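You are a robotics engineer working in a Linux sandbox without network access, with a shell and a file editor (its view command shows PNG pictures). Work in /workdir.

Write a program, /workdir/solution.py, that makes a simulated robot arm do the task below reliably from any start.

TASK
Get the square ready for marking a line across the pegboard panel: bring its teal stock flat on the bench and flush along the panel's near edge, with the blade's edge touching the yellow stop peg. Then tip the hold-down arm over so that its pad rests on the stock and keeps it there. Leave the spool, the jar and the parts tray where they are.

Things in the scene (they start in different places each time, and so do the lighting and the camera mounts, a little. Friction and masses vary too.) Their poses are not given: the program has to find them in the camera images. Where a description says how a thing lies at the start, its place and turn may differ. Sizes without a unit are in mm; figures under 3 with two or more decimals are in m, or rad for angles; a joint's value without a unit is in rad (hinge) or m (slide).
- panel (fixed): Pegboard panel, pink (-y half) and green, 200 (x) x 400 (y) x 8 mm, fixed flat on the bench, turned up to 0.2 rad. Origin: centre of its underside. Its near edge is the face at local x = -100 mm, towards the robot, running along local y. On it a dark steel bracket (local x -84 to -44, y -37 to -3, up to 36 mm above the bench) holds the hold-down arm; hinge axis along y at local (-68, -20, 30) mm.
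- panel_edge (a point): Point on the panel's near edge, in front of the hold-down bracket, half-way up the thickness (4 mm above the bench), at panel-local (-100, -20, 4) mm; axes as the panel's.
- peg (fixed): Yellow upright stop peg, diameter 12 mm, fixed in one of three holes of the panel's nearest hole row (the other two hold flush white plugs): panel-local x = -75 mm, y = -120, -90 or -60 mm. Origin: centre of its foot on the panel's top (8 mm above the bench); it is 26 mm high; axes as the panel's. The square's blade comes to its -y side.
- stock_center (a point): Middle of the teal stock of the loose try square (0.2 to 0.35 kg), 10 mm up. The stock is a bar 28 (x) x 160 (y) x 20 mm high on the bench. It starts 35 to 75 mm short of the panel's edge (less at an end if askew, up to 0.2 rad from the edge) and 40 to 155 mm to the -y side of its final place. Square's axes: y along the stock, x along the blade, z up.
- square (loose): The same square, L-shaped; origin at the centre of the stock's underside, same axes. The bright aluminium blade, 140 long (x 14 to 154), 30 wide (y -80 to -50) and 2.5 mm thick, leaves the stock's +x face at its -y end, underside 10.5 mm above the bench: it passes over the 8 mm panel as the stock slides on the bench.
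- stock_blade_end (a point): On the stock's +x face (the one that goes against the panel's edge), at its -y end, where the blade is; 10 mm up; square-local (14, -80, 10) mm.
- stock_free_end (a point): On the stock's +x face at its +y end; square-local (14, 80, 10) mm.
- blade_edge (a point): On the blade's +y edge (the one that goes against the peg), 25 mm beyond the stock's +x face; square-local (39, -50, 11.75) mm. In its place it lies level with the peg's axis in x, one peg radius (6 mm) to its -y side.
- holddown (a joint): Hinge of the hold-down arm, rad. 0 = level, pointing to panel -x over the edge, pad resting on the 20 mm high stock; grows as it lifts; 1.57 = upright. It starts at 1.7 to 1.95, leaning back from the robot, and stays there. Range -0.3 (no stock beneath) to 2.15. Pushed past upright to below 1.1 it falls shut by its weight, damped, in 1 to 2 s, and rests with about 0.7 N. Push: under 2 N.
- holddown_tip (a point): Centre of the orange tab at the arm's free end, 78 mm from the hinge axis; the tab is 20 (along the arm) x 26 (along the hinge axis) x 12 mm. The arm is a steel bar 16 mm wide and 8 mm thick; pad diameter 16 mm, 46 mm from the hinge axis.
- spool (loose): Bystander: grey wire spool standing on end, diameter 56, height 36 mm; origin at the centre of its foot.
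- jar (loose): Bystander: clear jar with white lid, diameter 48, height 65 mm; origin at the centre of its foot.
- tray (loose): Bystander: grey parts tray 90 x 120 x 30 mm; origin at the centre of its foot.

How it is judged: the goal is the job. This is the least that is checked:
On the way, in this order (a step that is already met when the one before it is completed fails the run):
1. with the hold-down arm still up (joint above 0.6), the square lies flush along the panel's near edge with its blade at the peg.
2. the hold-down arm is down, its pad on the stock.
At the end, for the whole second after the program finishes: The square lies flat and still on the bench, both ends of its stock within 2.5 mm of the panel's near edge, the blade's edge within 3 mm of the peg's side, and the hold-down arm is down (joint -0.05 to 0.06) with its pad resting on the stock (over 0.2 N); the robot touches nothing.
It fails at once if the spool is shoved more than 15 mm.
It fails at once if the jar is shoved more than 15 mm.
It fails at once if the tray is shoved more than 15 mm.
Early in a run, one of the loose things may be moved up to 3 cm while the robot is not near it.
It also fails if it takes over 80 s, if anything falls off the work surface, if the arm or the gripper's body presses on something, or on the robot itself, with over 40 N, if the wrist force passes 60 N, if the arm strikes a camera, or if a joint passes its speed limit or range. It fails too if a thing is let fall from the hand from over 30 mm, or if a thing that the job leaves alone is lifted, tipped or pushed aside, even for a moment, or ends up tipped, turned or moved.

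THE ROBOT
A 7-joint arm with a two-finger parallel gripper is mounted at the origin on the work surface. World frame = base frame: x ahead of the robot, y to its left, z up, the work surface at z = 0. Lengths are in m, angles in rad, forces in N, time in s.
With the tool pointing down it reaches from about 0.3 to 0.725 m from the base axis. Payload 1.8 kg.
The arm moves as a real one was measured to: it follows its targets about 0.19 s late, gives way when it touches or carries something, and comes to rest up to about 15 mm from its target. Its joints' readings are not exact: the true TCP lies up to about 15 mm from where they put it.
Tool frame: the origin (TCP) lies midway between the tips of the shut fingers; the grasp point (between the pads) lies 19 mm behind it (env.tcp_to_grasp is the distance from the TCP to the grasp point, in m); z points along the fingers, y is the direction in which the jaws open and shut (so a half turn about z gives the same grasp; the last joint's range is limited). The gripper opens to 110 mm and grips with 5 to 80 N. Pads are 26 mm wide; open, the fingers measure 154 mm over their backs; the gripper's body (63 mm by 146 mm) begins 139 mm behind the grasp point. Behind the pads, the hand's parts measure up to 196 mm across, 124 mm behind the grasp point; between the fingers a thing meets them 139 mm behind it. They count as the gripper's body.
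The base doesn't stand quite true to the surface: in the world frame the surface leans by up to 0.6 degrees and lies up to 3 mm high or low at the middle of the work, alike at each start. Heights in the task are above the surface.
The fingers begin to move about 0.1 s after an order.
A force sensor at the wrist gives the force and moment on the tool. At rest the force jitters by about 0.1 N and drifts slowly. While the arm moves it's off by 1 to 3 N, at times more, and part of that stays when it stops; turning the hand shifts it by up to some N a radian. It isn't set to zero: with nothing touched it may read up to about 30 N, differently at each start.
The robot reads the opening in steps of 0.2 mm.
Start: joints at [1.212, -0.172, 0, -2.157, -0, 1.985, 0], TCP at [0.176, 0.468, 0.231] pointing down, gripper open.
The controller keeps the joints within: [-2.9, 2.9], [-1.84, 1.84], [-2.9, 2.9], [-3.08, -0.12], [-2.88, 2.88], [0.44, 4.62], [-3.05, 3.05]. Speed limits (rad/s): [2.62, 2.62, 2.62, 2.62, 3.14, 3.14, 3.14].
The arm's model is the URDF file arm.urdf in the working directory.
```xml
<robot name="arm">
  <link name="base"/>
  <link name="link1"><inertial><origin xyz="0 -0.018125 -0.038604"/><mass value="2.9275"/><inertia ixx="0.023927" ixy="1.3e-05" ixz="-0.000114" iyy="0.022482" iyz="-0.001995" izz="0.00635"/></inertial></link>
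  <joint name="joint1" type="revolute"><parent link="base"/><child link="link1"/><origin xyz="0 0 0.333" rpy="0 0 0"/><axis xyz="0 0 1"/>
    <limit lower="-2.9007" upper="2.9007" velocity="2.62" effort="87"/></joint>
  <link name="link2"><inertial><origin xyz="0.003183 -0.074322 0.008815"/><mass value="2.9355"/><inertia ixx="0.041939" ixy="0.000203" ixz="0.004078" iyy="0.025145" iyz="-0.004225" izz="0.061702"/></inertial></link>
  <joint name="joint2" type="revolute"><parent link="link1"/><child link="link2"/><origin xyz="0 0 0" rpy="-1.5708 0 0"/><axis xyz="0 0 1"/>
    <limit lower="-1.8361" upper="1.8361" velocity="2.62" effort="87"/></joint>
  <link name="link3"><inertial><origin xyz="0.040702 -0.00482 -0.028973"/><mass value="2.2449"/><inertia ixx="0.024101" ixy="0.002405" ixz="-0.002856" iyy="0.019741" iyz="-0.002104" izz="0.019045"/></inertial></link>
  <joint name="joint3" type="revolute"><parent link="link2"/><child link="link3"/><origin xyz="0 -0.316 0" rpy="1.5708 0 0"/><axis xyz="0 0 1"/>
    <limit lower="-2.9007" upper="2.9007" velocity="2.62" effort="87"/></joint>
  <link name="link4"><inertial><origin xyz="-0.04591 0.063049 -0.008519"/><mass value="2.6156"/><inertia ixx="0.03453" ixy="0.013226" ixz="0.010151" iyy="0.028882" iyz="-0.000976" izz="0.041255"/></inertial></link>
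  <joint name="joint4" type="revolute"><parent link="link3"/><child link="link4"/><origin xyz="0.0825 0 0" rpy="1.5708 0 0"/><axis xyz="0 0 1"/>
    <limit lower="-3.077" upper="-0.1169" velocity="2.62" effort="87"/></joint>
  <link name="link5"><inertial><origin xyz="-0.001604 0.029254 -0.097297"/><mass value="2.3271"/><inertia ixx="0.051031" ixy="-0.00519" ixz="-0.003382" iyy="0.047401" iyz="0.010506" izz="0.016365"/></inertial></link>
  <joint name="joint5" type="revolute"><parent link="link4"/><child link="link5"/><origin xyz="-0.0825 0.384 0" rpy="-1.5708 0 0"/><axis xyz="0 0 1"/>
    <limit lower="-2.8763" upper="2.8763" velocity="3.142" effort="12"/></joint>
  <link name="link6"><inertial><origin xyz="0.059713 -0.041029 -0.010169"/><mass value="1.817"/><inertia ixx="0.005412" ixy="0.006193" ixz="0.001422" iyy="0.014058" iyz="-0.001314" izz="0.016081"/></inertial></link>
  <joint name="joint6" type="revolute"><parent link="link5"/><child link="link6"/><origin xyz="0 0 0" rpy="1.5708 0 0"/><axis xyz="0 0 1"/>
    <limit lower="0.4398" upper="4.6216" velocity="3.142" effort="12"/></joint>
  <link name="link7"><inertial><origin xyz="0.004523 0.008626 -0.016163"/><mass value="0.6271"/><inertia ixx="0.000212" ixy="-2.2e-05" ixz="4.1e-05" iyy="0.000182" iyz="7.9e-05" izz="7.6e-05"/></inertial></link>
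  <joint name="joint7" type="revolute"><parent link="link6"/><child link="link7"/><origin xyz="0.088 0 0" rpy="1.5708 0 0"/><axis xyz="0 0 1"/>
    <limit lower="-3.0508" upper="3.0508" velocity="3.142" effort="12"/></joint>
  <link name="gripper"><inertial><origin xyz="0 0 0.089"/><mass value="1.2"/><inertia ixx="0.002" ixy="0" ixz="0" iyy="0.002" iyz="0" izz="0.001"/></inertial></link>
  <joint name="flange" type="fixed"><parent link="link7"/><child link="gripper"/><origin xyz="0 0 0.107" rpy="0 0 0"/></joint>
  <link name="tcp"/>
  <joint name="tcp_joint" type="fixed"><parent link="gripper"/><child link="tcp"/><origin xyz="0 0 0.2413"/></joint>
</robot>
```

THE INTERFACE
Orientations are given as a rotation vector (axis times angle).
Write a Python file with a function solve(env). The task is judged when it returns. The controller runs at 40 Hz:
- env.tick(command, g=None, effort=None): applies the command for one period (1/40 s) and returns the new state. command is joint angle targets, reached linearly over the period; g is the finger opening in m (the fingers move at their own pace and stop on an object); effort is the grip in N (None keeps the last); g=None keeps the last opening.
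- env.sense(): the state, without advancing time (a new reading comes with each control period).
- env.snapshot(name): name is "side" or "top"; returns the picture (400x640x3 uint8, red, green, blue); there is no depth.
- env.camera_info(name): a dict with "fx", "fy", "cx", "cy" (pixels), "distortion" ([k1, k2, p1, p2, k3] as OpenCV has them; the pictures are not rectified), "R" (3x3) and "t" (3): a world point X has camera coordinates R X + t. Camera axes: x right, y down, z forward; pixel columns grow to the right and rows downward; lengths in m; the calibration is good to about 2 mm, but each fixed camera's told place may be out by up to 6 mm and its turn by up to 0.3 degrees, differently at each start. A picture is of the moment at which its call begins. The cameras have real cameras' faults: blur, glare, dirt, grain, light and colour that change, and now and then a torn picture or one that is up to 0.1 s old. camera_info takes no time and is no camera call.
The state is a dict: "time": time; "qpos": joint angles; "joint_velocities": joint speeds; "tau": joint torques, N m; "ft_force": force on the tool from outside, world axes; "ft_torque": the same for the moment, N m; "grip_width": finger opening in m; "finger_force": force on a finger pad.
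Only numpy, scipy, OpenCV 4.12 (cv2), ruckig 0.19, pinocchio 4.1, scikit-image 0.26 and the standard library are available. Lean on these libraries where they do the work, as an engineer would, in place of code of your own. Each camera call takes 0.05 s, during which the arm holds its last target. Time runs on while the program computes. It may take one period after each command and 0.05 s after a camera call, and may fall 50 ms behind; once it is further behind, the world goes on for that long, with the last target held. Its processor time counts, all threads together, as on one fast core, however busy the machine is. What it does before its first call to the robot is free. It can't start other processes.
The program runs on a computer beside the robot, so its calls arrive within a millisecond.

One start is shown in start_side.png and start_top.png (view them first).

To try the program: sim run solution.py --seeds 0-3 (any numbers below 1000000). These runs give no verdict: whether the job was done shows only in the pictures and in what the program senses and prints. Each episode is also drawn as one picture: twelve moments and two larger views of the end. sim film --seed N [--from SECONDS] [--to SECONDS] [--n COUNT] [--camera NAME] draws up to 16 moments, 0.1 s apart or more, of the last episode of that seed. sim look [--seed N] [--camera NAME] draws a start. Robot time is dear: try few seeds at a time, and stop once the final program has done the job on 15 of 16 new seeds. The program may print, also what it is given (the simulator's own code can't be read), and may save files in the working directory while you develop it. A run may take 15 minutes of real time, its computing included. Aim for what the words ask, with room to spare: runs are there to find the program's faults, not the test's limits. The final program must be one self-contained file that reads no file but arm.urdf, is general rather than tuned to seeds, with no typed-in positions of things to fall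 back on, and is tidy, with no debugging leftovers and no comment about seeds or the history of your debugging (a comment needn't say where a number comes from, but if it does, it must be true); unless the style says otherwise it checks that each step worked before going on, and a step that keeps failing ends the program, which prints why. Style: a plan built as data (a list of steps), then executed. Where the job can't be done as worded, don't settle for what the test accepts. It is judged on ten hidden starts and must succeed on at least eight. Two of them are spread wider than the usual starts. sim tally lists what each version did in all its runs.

View /workdir/start_side.png

View /workdir/start_top.png

```bash
cd /workdir; ls -la; sim --help; sim run --help; sim look --help; sim film --help; nproc; python -V
```

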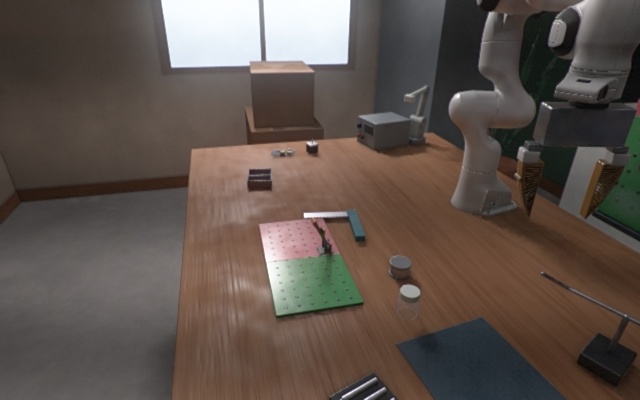

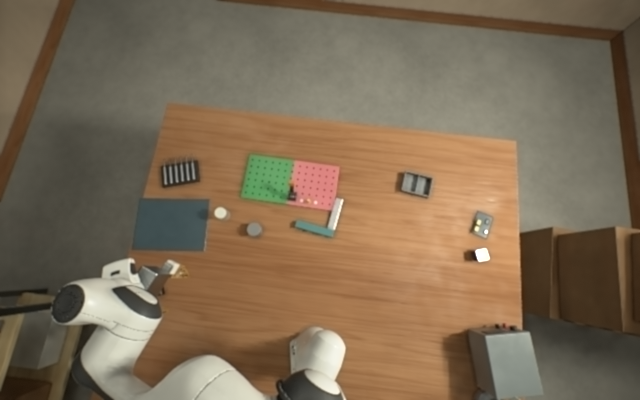

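```text
total 504
drwxr-xr-x  3 agent agent   4096 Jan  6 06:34 .
drwxr-xr-x 23 root  root    4096 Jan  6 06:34 ..
-rw-r--r--  1 agent agent   3548 Jan  1  1970 arm.urdf
drwxr-xr-x  2 agent agent   4096 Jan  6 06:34 pics
-rw-r--r--  1 agent agent 266147 Jan  1  1970 start_side.png
-rw-r--r--  1 agent agent 233291 Jan  1  1970 start_top.png
usage: sim [-h] {run,look,film,tally} ...

positional arguments:
  {run,look,film,tally}

options:
  -h, --help            show this help message and exit
usage: sim run [-h] [--seeds SEEDS] [--film] program

positional arguments:
  program

options:
  -h, --help     show this help message and exit
  --seeds SEEDS
  --film
usage: sim look [-h] [--seed SEED] [--camera CAMERA]

options:
  -h, --help       show this help message and exit
  --seed SEED
  --camera CAMERA
usage: sim film [-h] [--seed SEED] [--from START] [--to STOP] [--n N]
                [--camera CAMERA]

options:
  -h, --help       show this help message and exit
  --seed SEED
  --from START
  --to STOP
  --n N
  --camera CAMERA
4
Python 3.13.15
```

```bash
cd /workdir; cat > grab.py <<'E'
import numpy as np, pickle, time
def solve(env):
    s=env.sense(); print(s, env.tcp_to_grasp, [a for a in dir(env) if not a.startswith('_')])
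    d={'info':{n:env.camera_info(n) for n in('top','side')},'top':[],'side':[]}
    print(d['info'])
    for i in range(6):
        for n in('top','side'): d[n].append(env.snapshot(n))
    import glob
    k=len(glob.glob('data/g*.pkl'))
    pickle.dump(d,open('data/g%02d.pkl'%k,'wb'))
E
mkdir -p data; sim run grab.py --seeds 0-1; ls data pics; sim look --seed 2; sim tally
```

```text
seed 0: ran (1.9 s)
  peaks (forces smoothed over 0.04 s; joint_speed as a share of its limit): {'wrist_N': 0.05, 'joint_speed': 0.0}
  printed:
    {'time': 0.0, 'qpos': array([ 1.21199603e+00, -1.72802313e-01, -4.43211915e-05, -2.15787132e+00,
            6.77720853e-08,  1.98508278e+00,  7.73906199e-06]), 'joint_velocities': array([-2.03738145e-03, -9.77613145e-04, -1.87427735e-03,  8.66884773e-05,
            7.95347833e-04,  3.24620061e-03,  2.38104568e-04]), 'tau': array([ -0.06513786, -26.67998431,  -0.24674098,  25.20384451,
             0.76423243,   2.66253233,   0.04522474]), 'ft_force': array([  4.4002638 ,   8.57371846, -14.36840392]), 'ft_torque': array([ 0.20868621, -0.27443799, -0.10111568]), 'finger_force': 0.0, 'grip_width': 0.11050000000000001} 0.0189 ['IKError', 'camera_info', 'sense', 'snapshot', 'tcp_to_grasp', 'tick']
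    {'top': {'fx': 291.4111111111111, 'fy': 291.23333333333335, 'cx': 320.6222222222222, 'cy': 203.5888888888889, 'distortion': array([0., 0., 0., 0., 0.]), 'R': array([[-0.02490204, -0.99968065,  0.00430024],
           [-0.9771776 ,  0.0234333 , -0.21112749],
           [ 0.2109593 , -0.0094596 , -0.97744907]]), 't': array([0.02679296, 0.5547492 , 1.11481247])}, 'side': {'fx': 390.29, 'fy': 389.74, 'cx': 325.39, 'cy': 200.27, 'distortion': array([-0.05142,  0.05872, -0.00047,  0.00085, -0.01933]), 'R': array([[-0.96585888,  0.25817863,  0.02145737],
           [ 0.09449136,  0.42819112, -0.89873452],
           [-0.2412219 , -0.86602319, -0.43796785]]), 't': array([0.52661283, 0.02095674, 1.32899309])}}
seed 1: ran (1.9 s)
  peaks (forces smoothed over 0.04 s; joint_speed as a share of its limit): {'wrist_N': 0.05, 'joint_speed': 0.0}
  printed:
    {'time': 0.0, 'qpos': array([ 1.21200101e+00, -1.72797743e-01, -5.12748134e-05, -2.15787628e+00,
            1.47629672e-06,  1.98509597e+00, -2.11641739e-06]), 'joint_velocities': array([-0.00174352, -0.0002313 ,  0.00195975,  0.00182517,  0.0010476 ,
            0.00172082,  0.00081384]), 'tau': array([ -0.06386085, -26.67048218,  -0.24217296,  25.21515574,
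             0.77269681,   2.66618182,   0.04507596]), 'ft_force': array([ 1.30893021, -8.09057624, -3.70284785]), 'ft_torque': array([-0.09073347,  0.02449639, -0.09641906]), 'finger_force': 0.0, 'grip_width': 0.11050000000000001} 0.0189 ['IKError', 'camera_info', 'sense', 'snapshot', 'tcp_to_grasp', 'tick']
    {'top': {'fx': 291.4111111111111, 'fy': 291.23333333333335, 'cx': 320.6222222222222, 'cy': 203.5888888888889, 'distortion': array([0., 0., 0., 0., 0.]), 'R': array([[-0.03940788, -0.99921834, -0.00311911],
           [-0.97500976,  0.03913577, -0.2186878 ],
           [ 0.21863893, -0.00557686, -0.97578989]]), 't': array([0.05027619, 0.55003875, 1.13478102])}, 'side': {'fx': 390.29, 'fy': 389.74, 'cx': 325.39, 'cy': 200.27, 'distortion': array([-0.05142,  0.05872, -0.00047,  0.00085, -0.01933]), 'R': array([[-0.9596768 ,  0.2805476 , -0.01770541],
           [ 0.14040819,  0.42382756, -0.89479369],
           [-0.24352818, -0.86119873, -0.44612866]]), 't': array([ 0.5179412 , -0.00820194,  1.34958158])}}
2 run
data:
g00.pkl
g01.pkl

pics:
picture: /workdir/pics/look_1.png
version 1, grab.py: 2 runs, on seeds 0-1; peak wrist force 0 N, highest fall 0 mm, largest shift of a thing to be left alone 0 mm
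The program as it stands hasn't run.
```

```bash
cd /workdir; cat > v.py <<'E'
import pickle,cv2,numpy as np
rows=[]
for k in (0,1):
    d=pickle.load(open(f'data/g{k:02d}.pkl','rb'))
    t=np.median(d['top'],0).astype('u1'); s=np.median(d['side'],0).astype('u1')
    rows.append(np.hstack([cv2.resize(t[130:260,200:380],None,fx=5,fy=5,interpolation=cv2.INTER_CUBIC),cv2.resize(s[190:320,240:420],None,fx=5,fy=5,interpolation=cv2.INTER_CUBIC)]))
cv2.imwrite('v.png',np.vstack(rows)[...,::-1])
d=pickle.load(open(f'data/g00.pkl','rb'))
cv2.imwrite('v2.png',cv2.resize(np.vstack([np.hstack([i[130:260,200:380] for i in d['top']]),np.hstack([i[190:320,240:420] for i in d['side']])])[...,::-1],None,fx=1.8,fy=1.8))
E
python v.py
```

View /workdir/v.png

View /workdir/pics/look_1.png

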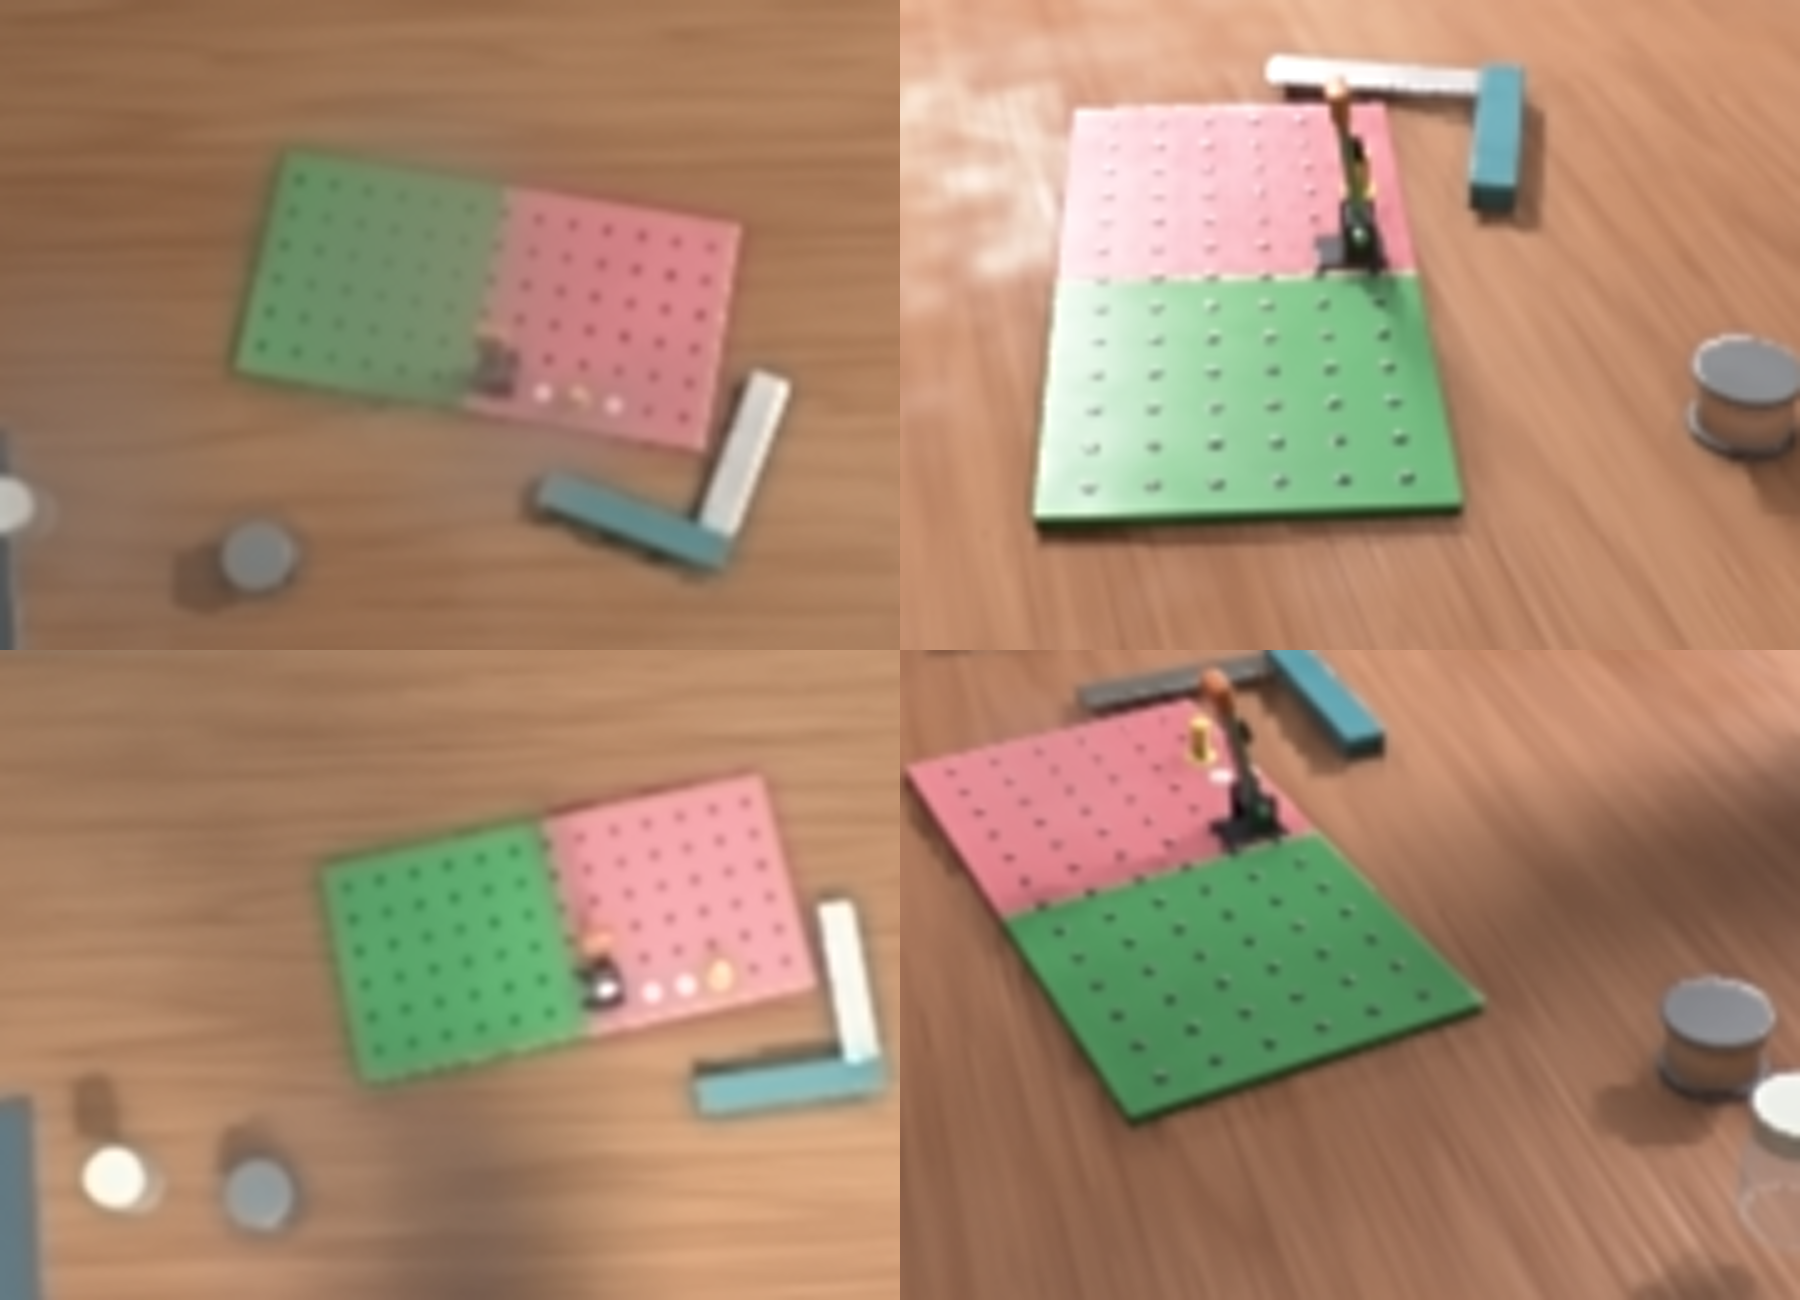

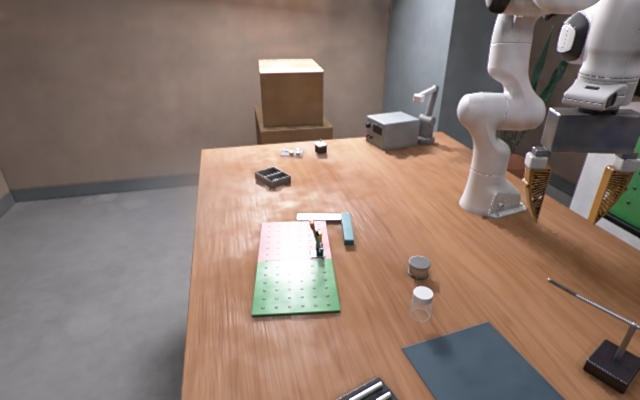

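```bash
cd /workdir; cat > explore.py <<'E'
import numpy as np, pickle, pinocchio as pin
m=pin.buildModelFromUrdf('arm.urdf'); D=m.createData(); F=m.getFrameId('tcp')
def fk(q):
    pin.framesForwardKinematics(m,D,q); return D.oMf[F].copy()
def ik(q,p,yaw):
    R=pin.rpy.rpyToMatrix(np.pi,0,yaw); q=q.copy()
    for i in range(4):
        T=fk(q); J=pin.computeFrameJacobian(m,D,q,F,pin.LOCAL_WORLD_ALIGNED)
        e=np.r_[p-T.translation,pin.log3(R@T.rotation.T)]
        k=[0,1,3,4,5,6]; q[k]+=np.linalg.solve(J[:,k],e)
    return q
def solve(env):
    S={'q':env.sense()['qpos'].copy()}; S['q'][2]=0
    T=fk(S['q']); S['x']=np.r_[T.translation,np.arctan2(T.rotation[1,0],T.rotation[0,0])]
    log=[];pics=[]
    def tick(x,g=None):
        S['x']=np.array(x,float);S['q']=ik(S['q'],S['x'][:3],x[3]); s=env.tick(S['q'],g)
        T=fk(s['qpos']); log.append(dict(s,cmd=S['x'].copy(),qc=S['q'].copy(),p=T.translation.copy(),R=T.rotation.copy())); return s
    def go(x,t,g=None,w=0.5):
        a=S['x'].copy();n=int(t*40)
        for i in range(1,n+1):
            u=i/n;u=u**3*(10-15*u+6*u*u);tick(a+(np.array(x)-a)*u,g)
        for i in range(int(w*40)):tick(x,g)
    def snap(): pics.append((log[-1],[env.snapshot('side') for i in range(3)],env.snapshot('top')))
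    go([.52,.45,.30,-0.45],2.2,0.05);snap()
    go([.52,.45,.30,-0.45],.1,0.0,.8);snap()
    go([.52,.45,.30,1.1],1.5,0.0);snap()
    go([.36,-.12,.15,0],2.5,0.07);snap()
    go([.36,-.12,.035,0],1.2);snap()
    f0=np.mean([l['ft_force'] for l in log[-8:]],0)
    x=S['x'].copy()
    for i in range(200):
        x[2]-=0.015/40;s=tick(x)
        if s['ft_force'][2]-f0[2]>12:break
    go(x,.1,w=.6);snap()
    x[2]=.04;go(x,.8)
    for d in ([0,.03/40,0,0],[.02/40,0,0,0],[0,-.03/40,0,0]):
        for i in range(70): x+=d;tick(x)
        go(x,.1)
    pickle.dump((log,pics,{n:env.camera_info(n) for n in('top','side')}),open('data/ex.pkl','wb'))
E
sim run explore.py --seeds 0; python -c "import matplotlib; print(matplotlib.__version__)"
cat > v.py <<'E'
import pickle,cv2,numpy as np
log,pics,info=pickle.load(open('data/ex.pkl','rb'))
o=[]
for l,s,t in pics:
    c=info['side'];X=c['R']@l['p']+c['t'];u=int(c['fx']*X[0]/X[2]+c['cx']);v=int(c['fy']*X[1]/X[2]+c['cy']);print(u,v,X[2])
    im=np.pad(np.mean(s,0).astype('u1'),((200,200),(200,200),(0,0)))
    o.append(cv2.resize(im[v+200-120:v+200+30,u+200-60:u+200+60],None,fx=5,fy=5,interpolation=cv2.INTER_CUBIC))
cv2.imwrite('v.png',np.vstack([np.hstack(o[:3]),np.hstack(o[3:])])[...,::-1])
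cv2.imwrite('v2.png',np.hstack([pics[3][2],pics[5][2]])[...,::-1])
np.set_printoptions(precision=1,suppress=True,linewidth=200)
for l in log[::8]: print('%.2f'%l['time'],l['cmd'][:3]*1e3,(l['p']-l['cmd'][:3])*1e3,l['ft_force']-log[0]['ft_force'],(l['qpos']-l['qc'])*1e3,'%.4f'%l['grip_width'])
E
python v.py
```

View /workdir/v.png

View /workdir/v2.png

```text
seed 0: ran (24.95 s, 0.05 s of it while the program computed)
  peaks (forces smoothed over 0.04 s; joint_speed as a share of its limit): {'wrist_N': 14.65, 'joint_speed': 0.59}
seed 0 drawn, picture: /workdir/pics/film_3_0.png
1 run
408 197 0.6872863672705212
408 197 0.6871890753319256
408 197 0.6865531817463908
372 160 1.2785541985604176
370 192 1.3293508186766747
368 200 1.3429324529105957
0.03 [175.5 467.8 231.1] [ 0. -0. -0.] [0. 0. 0.] [ 0. -0. -0. -0.  0.  0. -0.] 0.1105
0.23 [178.6 467.7 231.8] [-3.1  0.2 -0.6] [ 0.   0.1 -0.1] [ 6.  -2.5 -0.1 -4.3  0.   1.8 -9.2] 0.0750
0.42 [193.7 466.9 234.8] [-15.4  -0.1  -3.6] [-1.1  0.2  0.5] [ 29.4 -15.4  -1.  -26.   -0.   10.6 -47.5] 0.0503
0.62 [224.6 465.3 241. ] [-31.6  -2.7  -8.6] [-1.5  0.4 -0.8] [ 56.6 -44.4  -2.3 -71.3   0.   29.6 -95.4] 0.0500
0.82 [270.3 462.9 250.1] [-44.8  -2.6 -10.9] [-1.4 -0.5  0.1] [  77.3  -80.1   -4.5 -121.3    0.    55.8 -145.5] 0.0500
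1.02 [325.8 460.1 261.2] [-53.8  -3.7 -11.9] [ 1.9  0.7 -0.1] [  85.3 -114.4   -6.8 -169.2    0.    74.4 -187.8] 0.0500
1.23 [384.1 457.  272.8] [-57.   -5.5 -11.9] [ 1.2 -0.2 -0. ] [  80.2 -143.1   -8.3 -213.1    0.    91.3 -211.8] 0.0500
1.43 [437.8 454.3 283.6] [-53.5  -7.4 -11. ] [ 1.5 -1.4 -1.6] [  65.9 -159.8   -9.1 -244.1    0.   105.  -209.8] 0.0500
1.62 [480.1 452.1 292. ] [-43.8  -8.8  -9.4] [ 1.8 -0.4  1.3] [  47.4 -158.4   -9.3 -250.2    0.   109.6 -180.5] 0.0500
1.82 [507.  450.7 297.4] [-29.7  -9.3  -7.6] [ 1.8 -1.5  0.3] [  28.7 -133.9   -9.3 -219.4    0.    98.6 -130.3] 0.0500
2.02 [518.5 450.1 299.7] [-14.5  -8.6  -6. ] [ 2.3 -1.7 -0.3] [  13.4  -88.5   -9.3 -151.5    0.    71.3  -74. ] 0.0500
2.23 [520. 450. 300.] [-3.7 -6.4 -5. ] [ 1.2 -2.   0.1] [  5.2 -44.3  -9.3 -82.1   0.   43.4 -33.1] 0.0500
2.42 [520. 450. 300.] [-0.8 -4.3 -4.4] [ 1.1 -1.7 -0.3] [  4.7 -26.6  -9.3 -53.4   0.   31.4 -20. ] 0.0500
2.62 [520. 450. 300.] [-0.3 -3.9 -3.5] [ 1.2 -2.  -0.1] [  4.7 -23.2  -9.3 -45.9   0.   27.3 -17.5] 0.0500
3.02 [520. 450. 300.] [-0.2 -3.8 -3.1] [ 1.2 -1.9 -0. ] [  4.7 -22.6  -9.3 -44.    0.   26.  -17. ] 0.0469
3.23 [520. 450. 300.] [-0.2 -3.8 -3.2] [ 1.3 -2.  -0.2] [  4.7 -22.4  -9.3 -43.9   0.   26.  -16.9] 0.0019
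3.42 [520. 450. 300.] [-0.2 -3.8 -3.2] [ 1.3 -2.  -0.1] [  4.7 -22.4  -9.3 -43.8   0.   26.  -16.9] 0.0005
3.62 [520. 450. 300.] [-0.2 -3.8 -3.2] [ 1.2 -1.9 -0.1] [  4.6 -22.4  -9.3 -43.8   0.   26.  -16.9] 0.0005
4.03 [520. 450. 300.] [-0.2 -3.8 -3.2] [ 1.2 -1.9 -0.1] [  4.7 -22.4  -9.3 -43.8   0.   26.  -16.9] 0.0005
4.22 [520. 450. 300.] [-0.2 -3.8 -3.2] [ 1.2 -2.  -0.1] [  4.7 -22.4  -9.3 -43.8   0.   26.   24.3] 0.0005
4.42 [520. 450. 300.] [-0.5 -3.5 -3.1] [ 0.7 -1.8 -0.2] [  4.7 -22.4  -8.7 -43.7   0.   26.  166.1] 0.0005
4.62 [520. 450. 300.] [-0.6 -3.3 -3.1] [ 1.7 -2.1 -0.1] [  4.7 -22.4  -8.3 -43.6   0.   25.9 303.2] 0.0005
4.83 [520. 450. 300.] [-0.6 -3.3 -3. ] [ 1.3 -1.1 -0.7] [  4.7 -22.4  -8.3 -43.5   0.   25.9 375.8] 0.0005
5.03 [520. 450. 300.] [-0.6 -3.2 -3. ] [ 1.3 -0.7 -0.4] [  4.7 -22.4  -8.3 -43.4  -0.   25.9 352.8] 0.0005
5.22 [520. 450. 300.] [-0.5 -3.2 -2.9] [ 1.4 -1.  -0.1] [  4.7 -22.4  -8.3 -43.2   0.   25.9 244.8] 0.0005
5.42 [520. 450. 300.] [-0.5 -3.2 -2.9] [-0.   0.1 -0.3] [  4.7 -22.3  -8.3 -43.1   0.   26.  107.6] 0.0005
5.62 [520. 450. 300.] [-0.5 -3.2 -2.9] [-0.1  0.2  0.1] [  4.7 -22.3  -8.3 -43.    0.   26.   33.6] 0.0005
5.83 [520. 450. 300.] [-0.5 -3.2 -2.8] [ 0.1 -0.1 -0.1] [  4.7 -22.3  -8.3 -43.    0.   25.9  18.6] 0.0005
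6.22 [520. 450. 300.] [-0.5 -3.2 -2.8] [ 0.   0.  -0.2] [  4.7 -22.3  -8.3 -42.9   0.   25.9  15.3] 0.0005
6.42 [519.  446.4 299. ] [ 0.5  0.5 -1.9] [ 0.1  0.  -0.2] [  7.7  -6.9  -8.3 -16.8   0.   15.1  11.3] 0.0360
6.62 [514.  428.7 294.4] [ 6.  17.2  2.4] [-0.2  0.7  0.6] [ 21.4  62.1  -8.3  98.9   0.  -32.4  -7.6] 0.0694
6.83 [503.4 391.  284.5] [16.3 39.9  5.3] [1.  0.7 0.1] [ 39.7 158.7  -8.3 246.6   0.  -96.3 -41.4] 0.0700
7.03 [487.2 333.2 269.3] [30.2 62.3 11.2] [0.7 0.6 0.3] [  61.   223.5   -8.3  336.4    0.  -125.8  -61.6] 0.0700
7.22 [466.4 259.1 249.8] [40.1 77.6 18.9] [0.9 1.3 0.3] [  88.3  248.7   -8.6  362.3    0.  -132.5  -65.8] 0.0700
7.42 [443.  175.7 227.8] [43.8 82.3 23.8] [-0.3  1.3  0.9] [ 120.5  241.1  -10.7  335.8    0.  -122.1  -53.5] 0.0700
7.62 [419.3  91.2 205.6] [40.5 77.1 23.2] [ 0.2 -0.3 -1.4] [ 151.3  205.9  -15.3  272.1    0.  -102.3  -29.2] 0.0700
7.83 [397.6  14.  185.3] [32.1 66.4 19.8] [ 1.6  0.  -1. ] [166.6 147.6 -19.5 192.7   0.  -83.6   2.3] 0.0700
8.03 [380.1 -48.3 168.9] [21.6 53.6 15. ] [ 0.7 -1.4 -1.6] [155.2  81.8 -20.1 116.4   0.  -69.   34.7] 0.0700
8.22 [368.1 -91.2 157.6] [12.1 37.4  9.6] [ 0.4 -1.3  0.6] [116.8  33.8 -20.1  59.9   0.  -54.   35.4] 0.0700
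8.43 [ 361.8 -113.6  151.7] [ 4.5 19.9  4.1] [ 0.9 -2.5  0.2] [ 67.7  15.7 -20.1  29.6   0.  -37.4  24. ] 0.0700
8.62 [ 360.  -119.9  150. ] [-0.6  6.3  0.6] [ 1.  -2.8 -0.7] [ 29.1  12.4 -20.1  16.4   0.  -24.4  14.9] 0.0700
8.82 [ 360. -120.  150.] [-2.   1.9 -0.4] [ 1.1 -1.4 -0.3] [ 15.5  12.3 -17.9  13.2   0.  -19.5  13.5] 0.0700
9.03 [ 360. -120.  150.] [-1.5  2.6 -0.4] [ 1.2 -1.3  0.2] [ 15.3  12.3 -14.8  13.1   0.  -18.9  13.5] 0.0700
9.43 [ 360. -120.  150.] [-1.5  2.7 -0.4] [ 1.1 -1.3  0. ] [ 15.3  12.3 -14.2  13.2   0.  -18.9  13.5] 0.0700
9.62 [ 360.  -120.   144.4] [-1.4  2.7  5.1] [ 1.5 -1.2  0.4] [ 15.3   3.9 -14.2  21.5   0.  -35.1  13.5] 0.0700
9.82 [ 360.  -120.   122.2] [-1.1  2.6 22.7] [ 1.6 -1.1  0.6] [ 15.3 -32.4 -14.2  40.    0.  -83.4  13.5] 0.0700
10.03 [ 360. -120.   88.] [-1.2  2.7 37. ] [ 1.1  0.  -0.5] [  15.3  -78.5  -14.2   42.8    0.  -124.4   13.5] 0.0700
10.22 [ 360.  -120.    55.7] [-2.3  2.9 35.5] [-0.1 -0.3  0.3] [  15.3  -95.1  -14.2   25.7    0.  -123.    13.5] 0.0700
10.43 [ 360.  -120.    37.8] [-3.9  3.2 20.4] [ 1.4 -1.1 -0.5] [ 15.3 -65.2 -14.2   7.2   0.  -79.5  13.5] 0.0700
10.62 [ 360. -120.   35.] [-4.4  3.1  4. ] [ 1.7 -1.7 -0.5] [ 15.3 -16.4 -14.2   1.5   0.  -31.4  13.5] 0.0700
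10.82 [ 360. -120.   35.] [-4.1  2.9 -0.4] [ 1.1 -1.5 -0.2] [ 15.3  -1.7 -14.2   1.5   0.  -17.9  13.5] 0.0700
11.03 [ 360. -120.   35.] [-3.7  2.8 -0.3] [ 1.1 -1.1  0.1] [ 15.3  -1.7 -14.2   1.5   0.  -16.6  13.5] 0.0700
11.43 [ 360.  -120.    33.1] [-3.6  2.7  1.6] [ 1.2 -1.3 -0.2] [ 15.3  -7.2 -14.2   2.5   0.  -22.8  13.5] 0.0700
11.62 [ 360.  -120.    30.1] [-2.8  2.5  4.7] [ 1.  -1.3  0.4] [ 15.3 -15.5 -14.2   3.9   0.  -30.3  13.5] 0.0700
11.82 [ 360.  -120.    27.1] [-2.2  2.2  5.9] [ 1.  -1.3  0.3] [ 15.3 -18.1 -14.2   5.3   0.  -33.3  13.5] 0.0700
12.03 [ 360.  -120.    24.1] [-2.   2.1  5.8] [ 1.2 -1.6 -0.2] [ 15.3 -17.1 -14.2   6.2   0.  -33.6  13.5] 0.0700
12.22 [ 360.  -120.    21.1] [-2.   2.1  5.6] [ 1.1 -1.1  0.2] [ 15.3 -16.4 -14.2   6.4   0.  -33.5  13.5] 0.0700
12.43 [ 360.  -120.    18.1] [-2.   2.   5.6] [ 1.1 -0.9 -0.1] [ 15.3 -16.4 -14.2   6.4   0.  -33.6  13.5] 0.0700
12.62 [ 360.  -120.    15.1] [-1.9  2.   5.6] [ 1.2 -1.2  0.1] [ 15.3 -16.7 -14.2   6.4   0.  -33.8  13.5] 0.0700
12.82 [ 360.  -120.    12.1] [-1.9  1.9  5.6] [ 1.3 -1.2 -0. ] [ 15.3 -16.9 -14.2   6.3   0.  -33.8  13.5] 0.0700
13.03 [ 360.  -120.     9.1] [-1.9  1.9  5.6] [ 1.4 -1.7 -0.1] [ 15.3 -17.1 -14.2   6.2   0.  -33.9  13.5] 0.0700
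13.22 [ 360.  -120.     6.1] [-1.9  1.8  5.7] [ 1.1 -1.4  0.1] [ 15.3 -17.2 -14.2   6.1   0.  -34.   13.5] 0.0700
13.43 [ 360.  -120.     3.1] [-1.8  1.8  5.7] [ 1.2 -1.   0.3] [ 15.3 -17.4 -14.2   6.    0.  -34.1  13.5] 0.0700
13.62 [ 360.  -120.     0.1] [-1.8  1.7  5.7] [ 0.5 -1.   2.1] [ 15.3 -17.6 -14.2   6.    0.  -34.2  13.5] 0.0700
13.82 [ 360.  -120.    -2.9] [-1.6  1.6  8.4] [-0.5 -0.5  5.3] [ 15.3 -26.4 -14.2   6.4   0.  -42.8  13.5] 0.0700
14.03 [ 360.  -120.    -5.9] [-1.5  1.6 11.2] [-1.3 -0.1  7.6] [ 15.3 -36.4 -14.2   5.3   0.  -50.4  13.5] 0.0700
14.22 [ 360.  -120.    -8.9] [-1.5  1.6 13.9] [-2.1  0.5 10.3] [ 15.3 -46.5 -14.1   4.1   0.  -57.7  13.5] 0.0700
14.43 [ 360.  -120.   -10.8] [-1.4  1.6 15.6] [-3.1  0.7 13.1] [ 15.3 -52.8 -14.1   2.7   0.  -61.3  13.5] 0.0700
14.62 [ 360.  -120.   -10.8] [-1.4  1.6 15.5] [-3.3  0.7 13.7] [ 15.3 -52.8 -14.    2.4   0.  -60.7  13.5] 0.0700
14.82 [ 360.  -120.   -10.8] [-1.4  1.6 15.5] [-3.3  0.8 13.9] [ 15.3 -52.8 -14.    2.4   0.  -60.7  13.5] 0.0700
15.03 [ 360.  -120.   -10.8] [-1.4  1.6 15.5] [-3.4  0.7 13.9] [ 15.3 -52.8 -14.    2.4   0.  -60.7  13.5] 0.0700
15.43 [ 360. -120.   -7.] [-1.4  1.6 11.8] [-3.2  0.7 14. ] [ 15.3 -40.2 -14.    2.2   0.  -47.9  13.5] 0.0700
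15.62 [ 360.  -120.    11.7] [-1.   1.5 -6.5] [-2.7  0.7  9. ] [ 15.3  19.7 -14.   -1.4   0.   16.8  13.5] 0.0700
15.82 [ 360.  -120.    32.9] [ -0.2   1.3 -24.1] [ 1.3 -1.1 -0.8] [ 15.3  74.  -14.   -8.9   0.   80.9  13.5] 0.0700
16.02 [ 360. -120.   40.] [  1.4   1.  -16.5] [ 1.5 -1.9  0.2] [ 15.3  52.5 -14.   -3.9   0.   55.3  13.5] 0.0700
16.23 [ 360. -120.   40.] [ 3.1  0.5 -4.9] [ 1.4 -1.3  0.3] [ 15.3  16.9 -14.   -2.2   0.   26.3  13.5] 0.0700
16.43 [ 360. -120.   40.] [ 3.   0.6 -3.4] [ 1.  -1.3  0.1] [ 15.3  11.8 -14.   -2.2   0.   21.5  13.5] 0.0700
16.62 [ 360.  -117.8   40. ] [ 2.8 -1.6 -3.4] [ 1.2 -1.2 -0.1] [  9.6  13.9 -14.    0.    0.   20.8   7.9] 0.0700
16.82 [ 360.  -111.7   40. ] [ 2.7 -6.7 -3.5] [ 1.4 -1.2  0.2] [ -5.5  19.4 -11.4   5.6   0.   19.8  -7.3] 0.0700
17.02 [ 360.  -105.7   40. ] [ 3.  -9.9 -3.7] [ 1.  -1.4  0.4] [-17.7  24.7  -6.4  10.9   0.   18.1 -22.5] 0.0700
17.23 [360.  -99.7  40. ] [  3.8 -11.   -4. ] [ 1.3 -1.5 -0.2] [-20.6  29.6  -5.8  15.2   0.   17.2 -33.8] 0.0700
17.43 [360.  -93.7  40. ] [  4.1 -10.9  -4.4] [ 1.  -1.2 -0.5] [-20.7  32.2  -5.4  16.7   0.   17.2 -35.7] 0.0700
17.62 [360.  -87.7  40. ] [  4.2 -10.7  -4.5] [ 1.3 -0.8 -0.4] [-20.7  32.4  -5.3  16.6   0.   17.2 -36. ] 0.0700
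17.82 [360.  -81.7  40. ] [  4.3 -10.7  -4.4] [ 1.5 -1.3  0.1] [-20.9  31.8  -5.3  16.1   0.   17.3 -36.3] 0.0700
18.02 [360.  -75.7  40. ] [  4.3 -10.6  -4.3] [ 1.  -1.3 -0.1] [-21.2  31.3  -5.3  15.6   0.   17.3 -36.5] 0.0700
18.23 [360.  -69.7  40. ] [  4.4 -10.5  -4.3] [ 0.9 -1.8 -0.1] [-21.3  30.9  -5.3  15.2   0.   17.4 -36.6] 0.0700
18.43 [360.  -67.5  40. ] [ 4.4 -6.8 -4.2] [ 0.9 -0.9  0.4] [-11.7  28.5  -5.3  12.8   0.   17.4 -27. ] 0.0700
18.62 [360.  -67.5  40. ] [ 4.3 -4.4 -4.1] [ 1.1 -1.  -0.2] [ -5.6  26.2  -5.1  10.8   0.   17.4 -21. ] 0.0700
18.82 [360.  -67.5  40. ] [ 4.3 -4.4 -4. ] [ 1.3 -1.3 -0. ] [ -5.6  25.7  -5.1  10.6   0.   17.4 -20.8] 0.0700
19.02 [362.5 -67.5  40. ] [ 1.8 -4.4 -4. ] [ 1.2 -1.3 -0.1] [ -6.8  18.1  -5.1   3.1   0.   17.3 -22. ] 0.0700
19.23 [366.5 -67.5  40. ] [-2.2 -4.4 -4. ] [ 1.2 -1.3  0.2] [ -8.7   6.   -5.1  -9.    0.   17.2 -23.4] 0.0700
19.43 [370.5 -67.5  40. ] [-5.9 -3.9 -3.9] [ 1.1 -1.1 -0.2] [ -9.2  -6.   -5.1 -20.7   0.   17.3 -23.7] 0.0700
19.62 [374.5 -67.5  40. ] [-7.  -3.6 -2.3] [ 1.2 -0.9 -0.1] [ -8.9 -17.8  -5.1 -28.4   0.   17.6 -23.5] 0.0700
19.82 [378.5 -67.5  40. ] [-7.  -3.6 -0.3] [ 0.9 -1.3 -0. ] [ -8.8 -27.5  -5.1 -33.2   0.   18.  -23.4] 0.0700
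20.02 [382.5 -67.5  40. ] [-7.2 -3.6  0.1] [ 1.1 -1.2  0. ] [ -8.6 -30.1  -5.1 -35.1   0.   18.6 -23.3] 0.0700
20.23 [386.5 -67.5  40. ] [-7.3 -3.7  0. ] [ 0.8 -1.2 -0.1] [ -8.5 -29.6  -5.1 -35.4   0.   19.3 -23.2] 0.0700
20.43 [390.5 -67.5  40. ] [-7.2 -3.7 -0.1] [ 1.2 -1.2 -0.1] [ -8.3 -28.9  -5.1 -35.5   0.   20.2 -23.1] 0.0700
20.62 [394.5 -67.5  40. ] [-7.1 -3.7 -0.1] [ 1.3 -1.3 -0.2] [ -8.1 -28.5  -5.1 -35.6   0.   21.2 -23. ] 0.0700
20.82 [395.  -67.5  40. ] [-3.8 -3.8 -0.2] [ 1.1 -1.4  0.1] [ -6.6 -19.   -5.1 -25.9   0.   21.3 -21.6] 0.0700
21.02 [395.  -67.5  40. ] [-2.7 -3.8 -0.7] [ 1.1 -1.1 -0. ] [ -6.3 -13.5  -5.1 -21.5   0.   21.3 -21.2] 0.0700
21.23 [395.  -67.5  40. ] [-2.7 -3.8 -0.9] [ 1.3 -1.3 -0. ] [ -6.3 -12.8  -5.1 -21.2   0.   21.3 -21.2] 0.0700
21.43 [395.  -72.7  40. ] [-2.6  1.4 -0.9] [ 1.3 -1.   0. ] [  6.6 -15.4  -5.1 -23.9   0.   21.6  -8.3] 0.0700
21.62 [395.  -78.7  40. ] [-1.9  6.7 -0.6] [ 1.3 -0.9 -0. ] [ 19.8 -17.4  -5.1 -25.6   0.   21.9   6.3] 0.0700
21.82 [395.  -84.7  40. ] [-1.6  8.2 -0.5] [ 1.8 -1.2 -0. ] [ 23.4 -18.1  -5.1 -26.2   0.   22.3  20.9] 0.0700
22.02 [395.  -90.7  40. ] [-1.4  8.4 -0.6] [ 1.1 -1.   0.1] [ 24.  -18.2  -5.1 -26.5   0.   22.7  31.6] 0.0700
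22.23 [395.  -96.7  40. ] [-1.3  8.5 -0.6] [ 1.2 -1.2  0. ] [ 24.  -18.3  -5.1 -26.9   0.   23.1  33.7] 0.0700
22.43 [ 395.  -102.7   40. ] [-1.3  8.4 -0.6] [ 1.4 -1.   0.1] [ 23.8 -18.5  -5.1 -27.3   0.   23.4  34. ] 0.0700
22.62 [ 395.  -108.7   40. ] [-1.2  8.5 -0.5] [ 0.8 -1.5  0.1] [ 23.7 -18.8  -5.1 -27.6   0.   23.6  33.9] 0.0700
22.82 [ 395.  -114.7   40. ] [-1.2  8.5 -0.5] [ 1.4 -0.6 -0.2] [ 23.6 -19.1  -5.1 -27.9   0.   23.6  33.9] 0.0700
23.02 [ 395. -120.   40.] [-1.2  7.8 -0.5] [ 0.8 -1.  -0.1] [ 21.7 -18.7  -5.1 -27.6   0.   23.6  32. ] 0.0700
23.23 [ 395. -120.   40.] [-1.1  3.  -0.6] [ 0.8 -1.1  0.1] [ 10.6 -14.6  -5.1 -23.1   0.   23.1  21.3] 0.0700
23.43 [ 395. -120.   40.] [-1.   2.5 -0.8] [ 1.4 -1.   0.1] [  9.5 -13.   -5.1 -21.9   0.   23.   19.9] 0.0700
Traceback (most recent call last):
  File "<string>", line 1, in <module>
    import matplotlib; print(matplotlib.__version__)
    ^^^^^^^^^^^^^^^^^
ModuleNotFoundError: No module named 'matplotlib'
```

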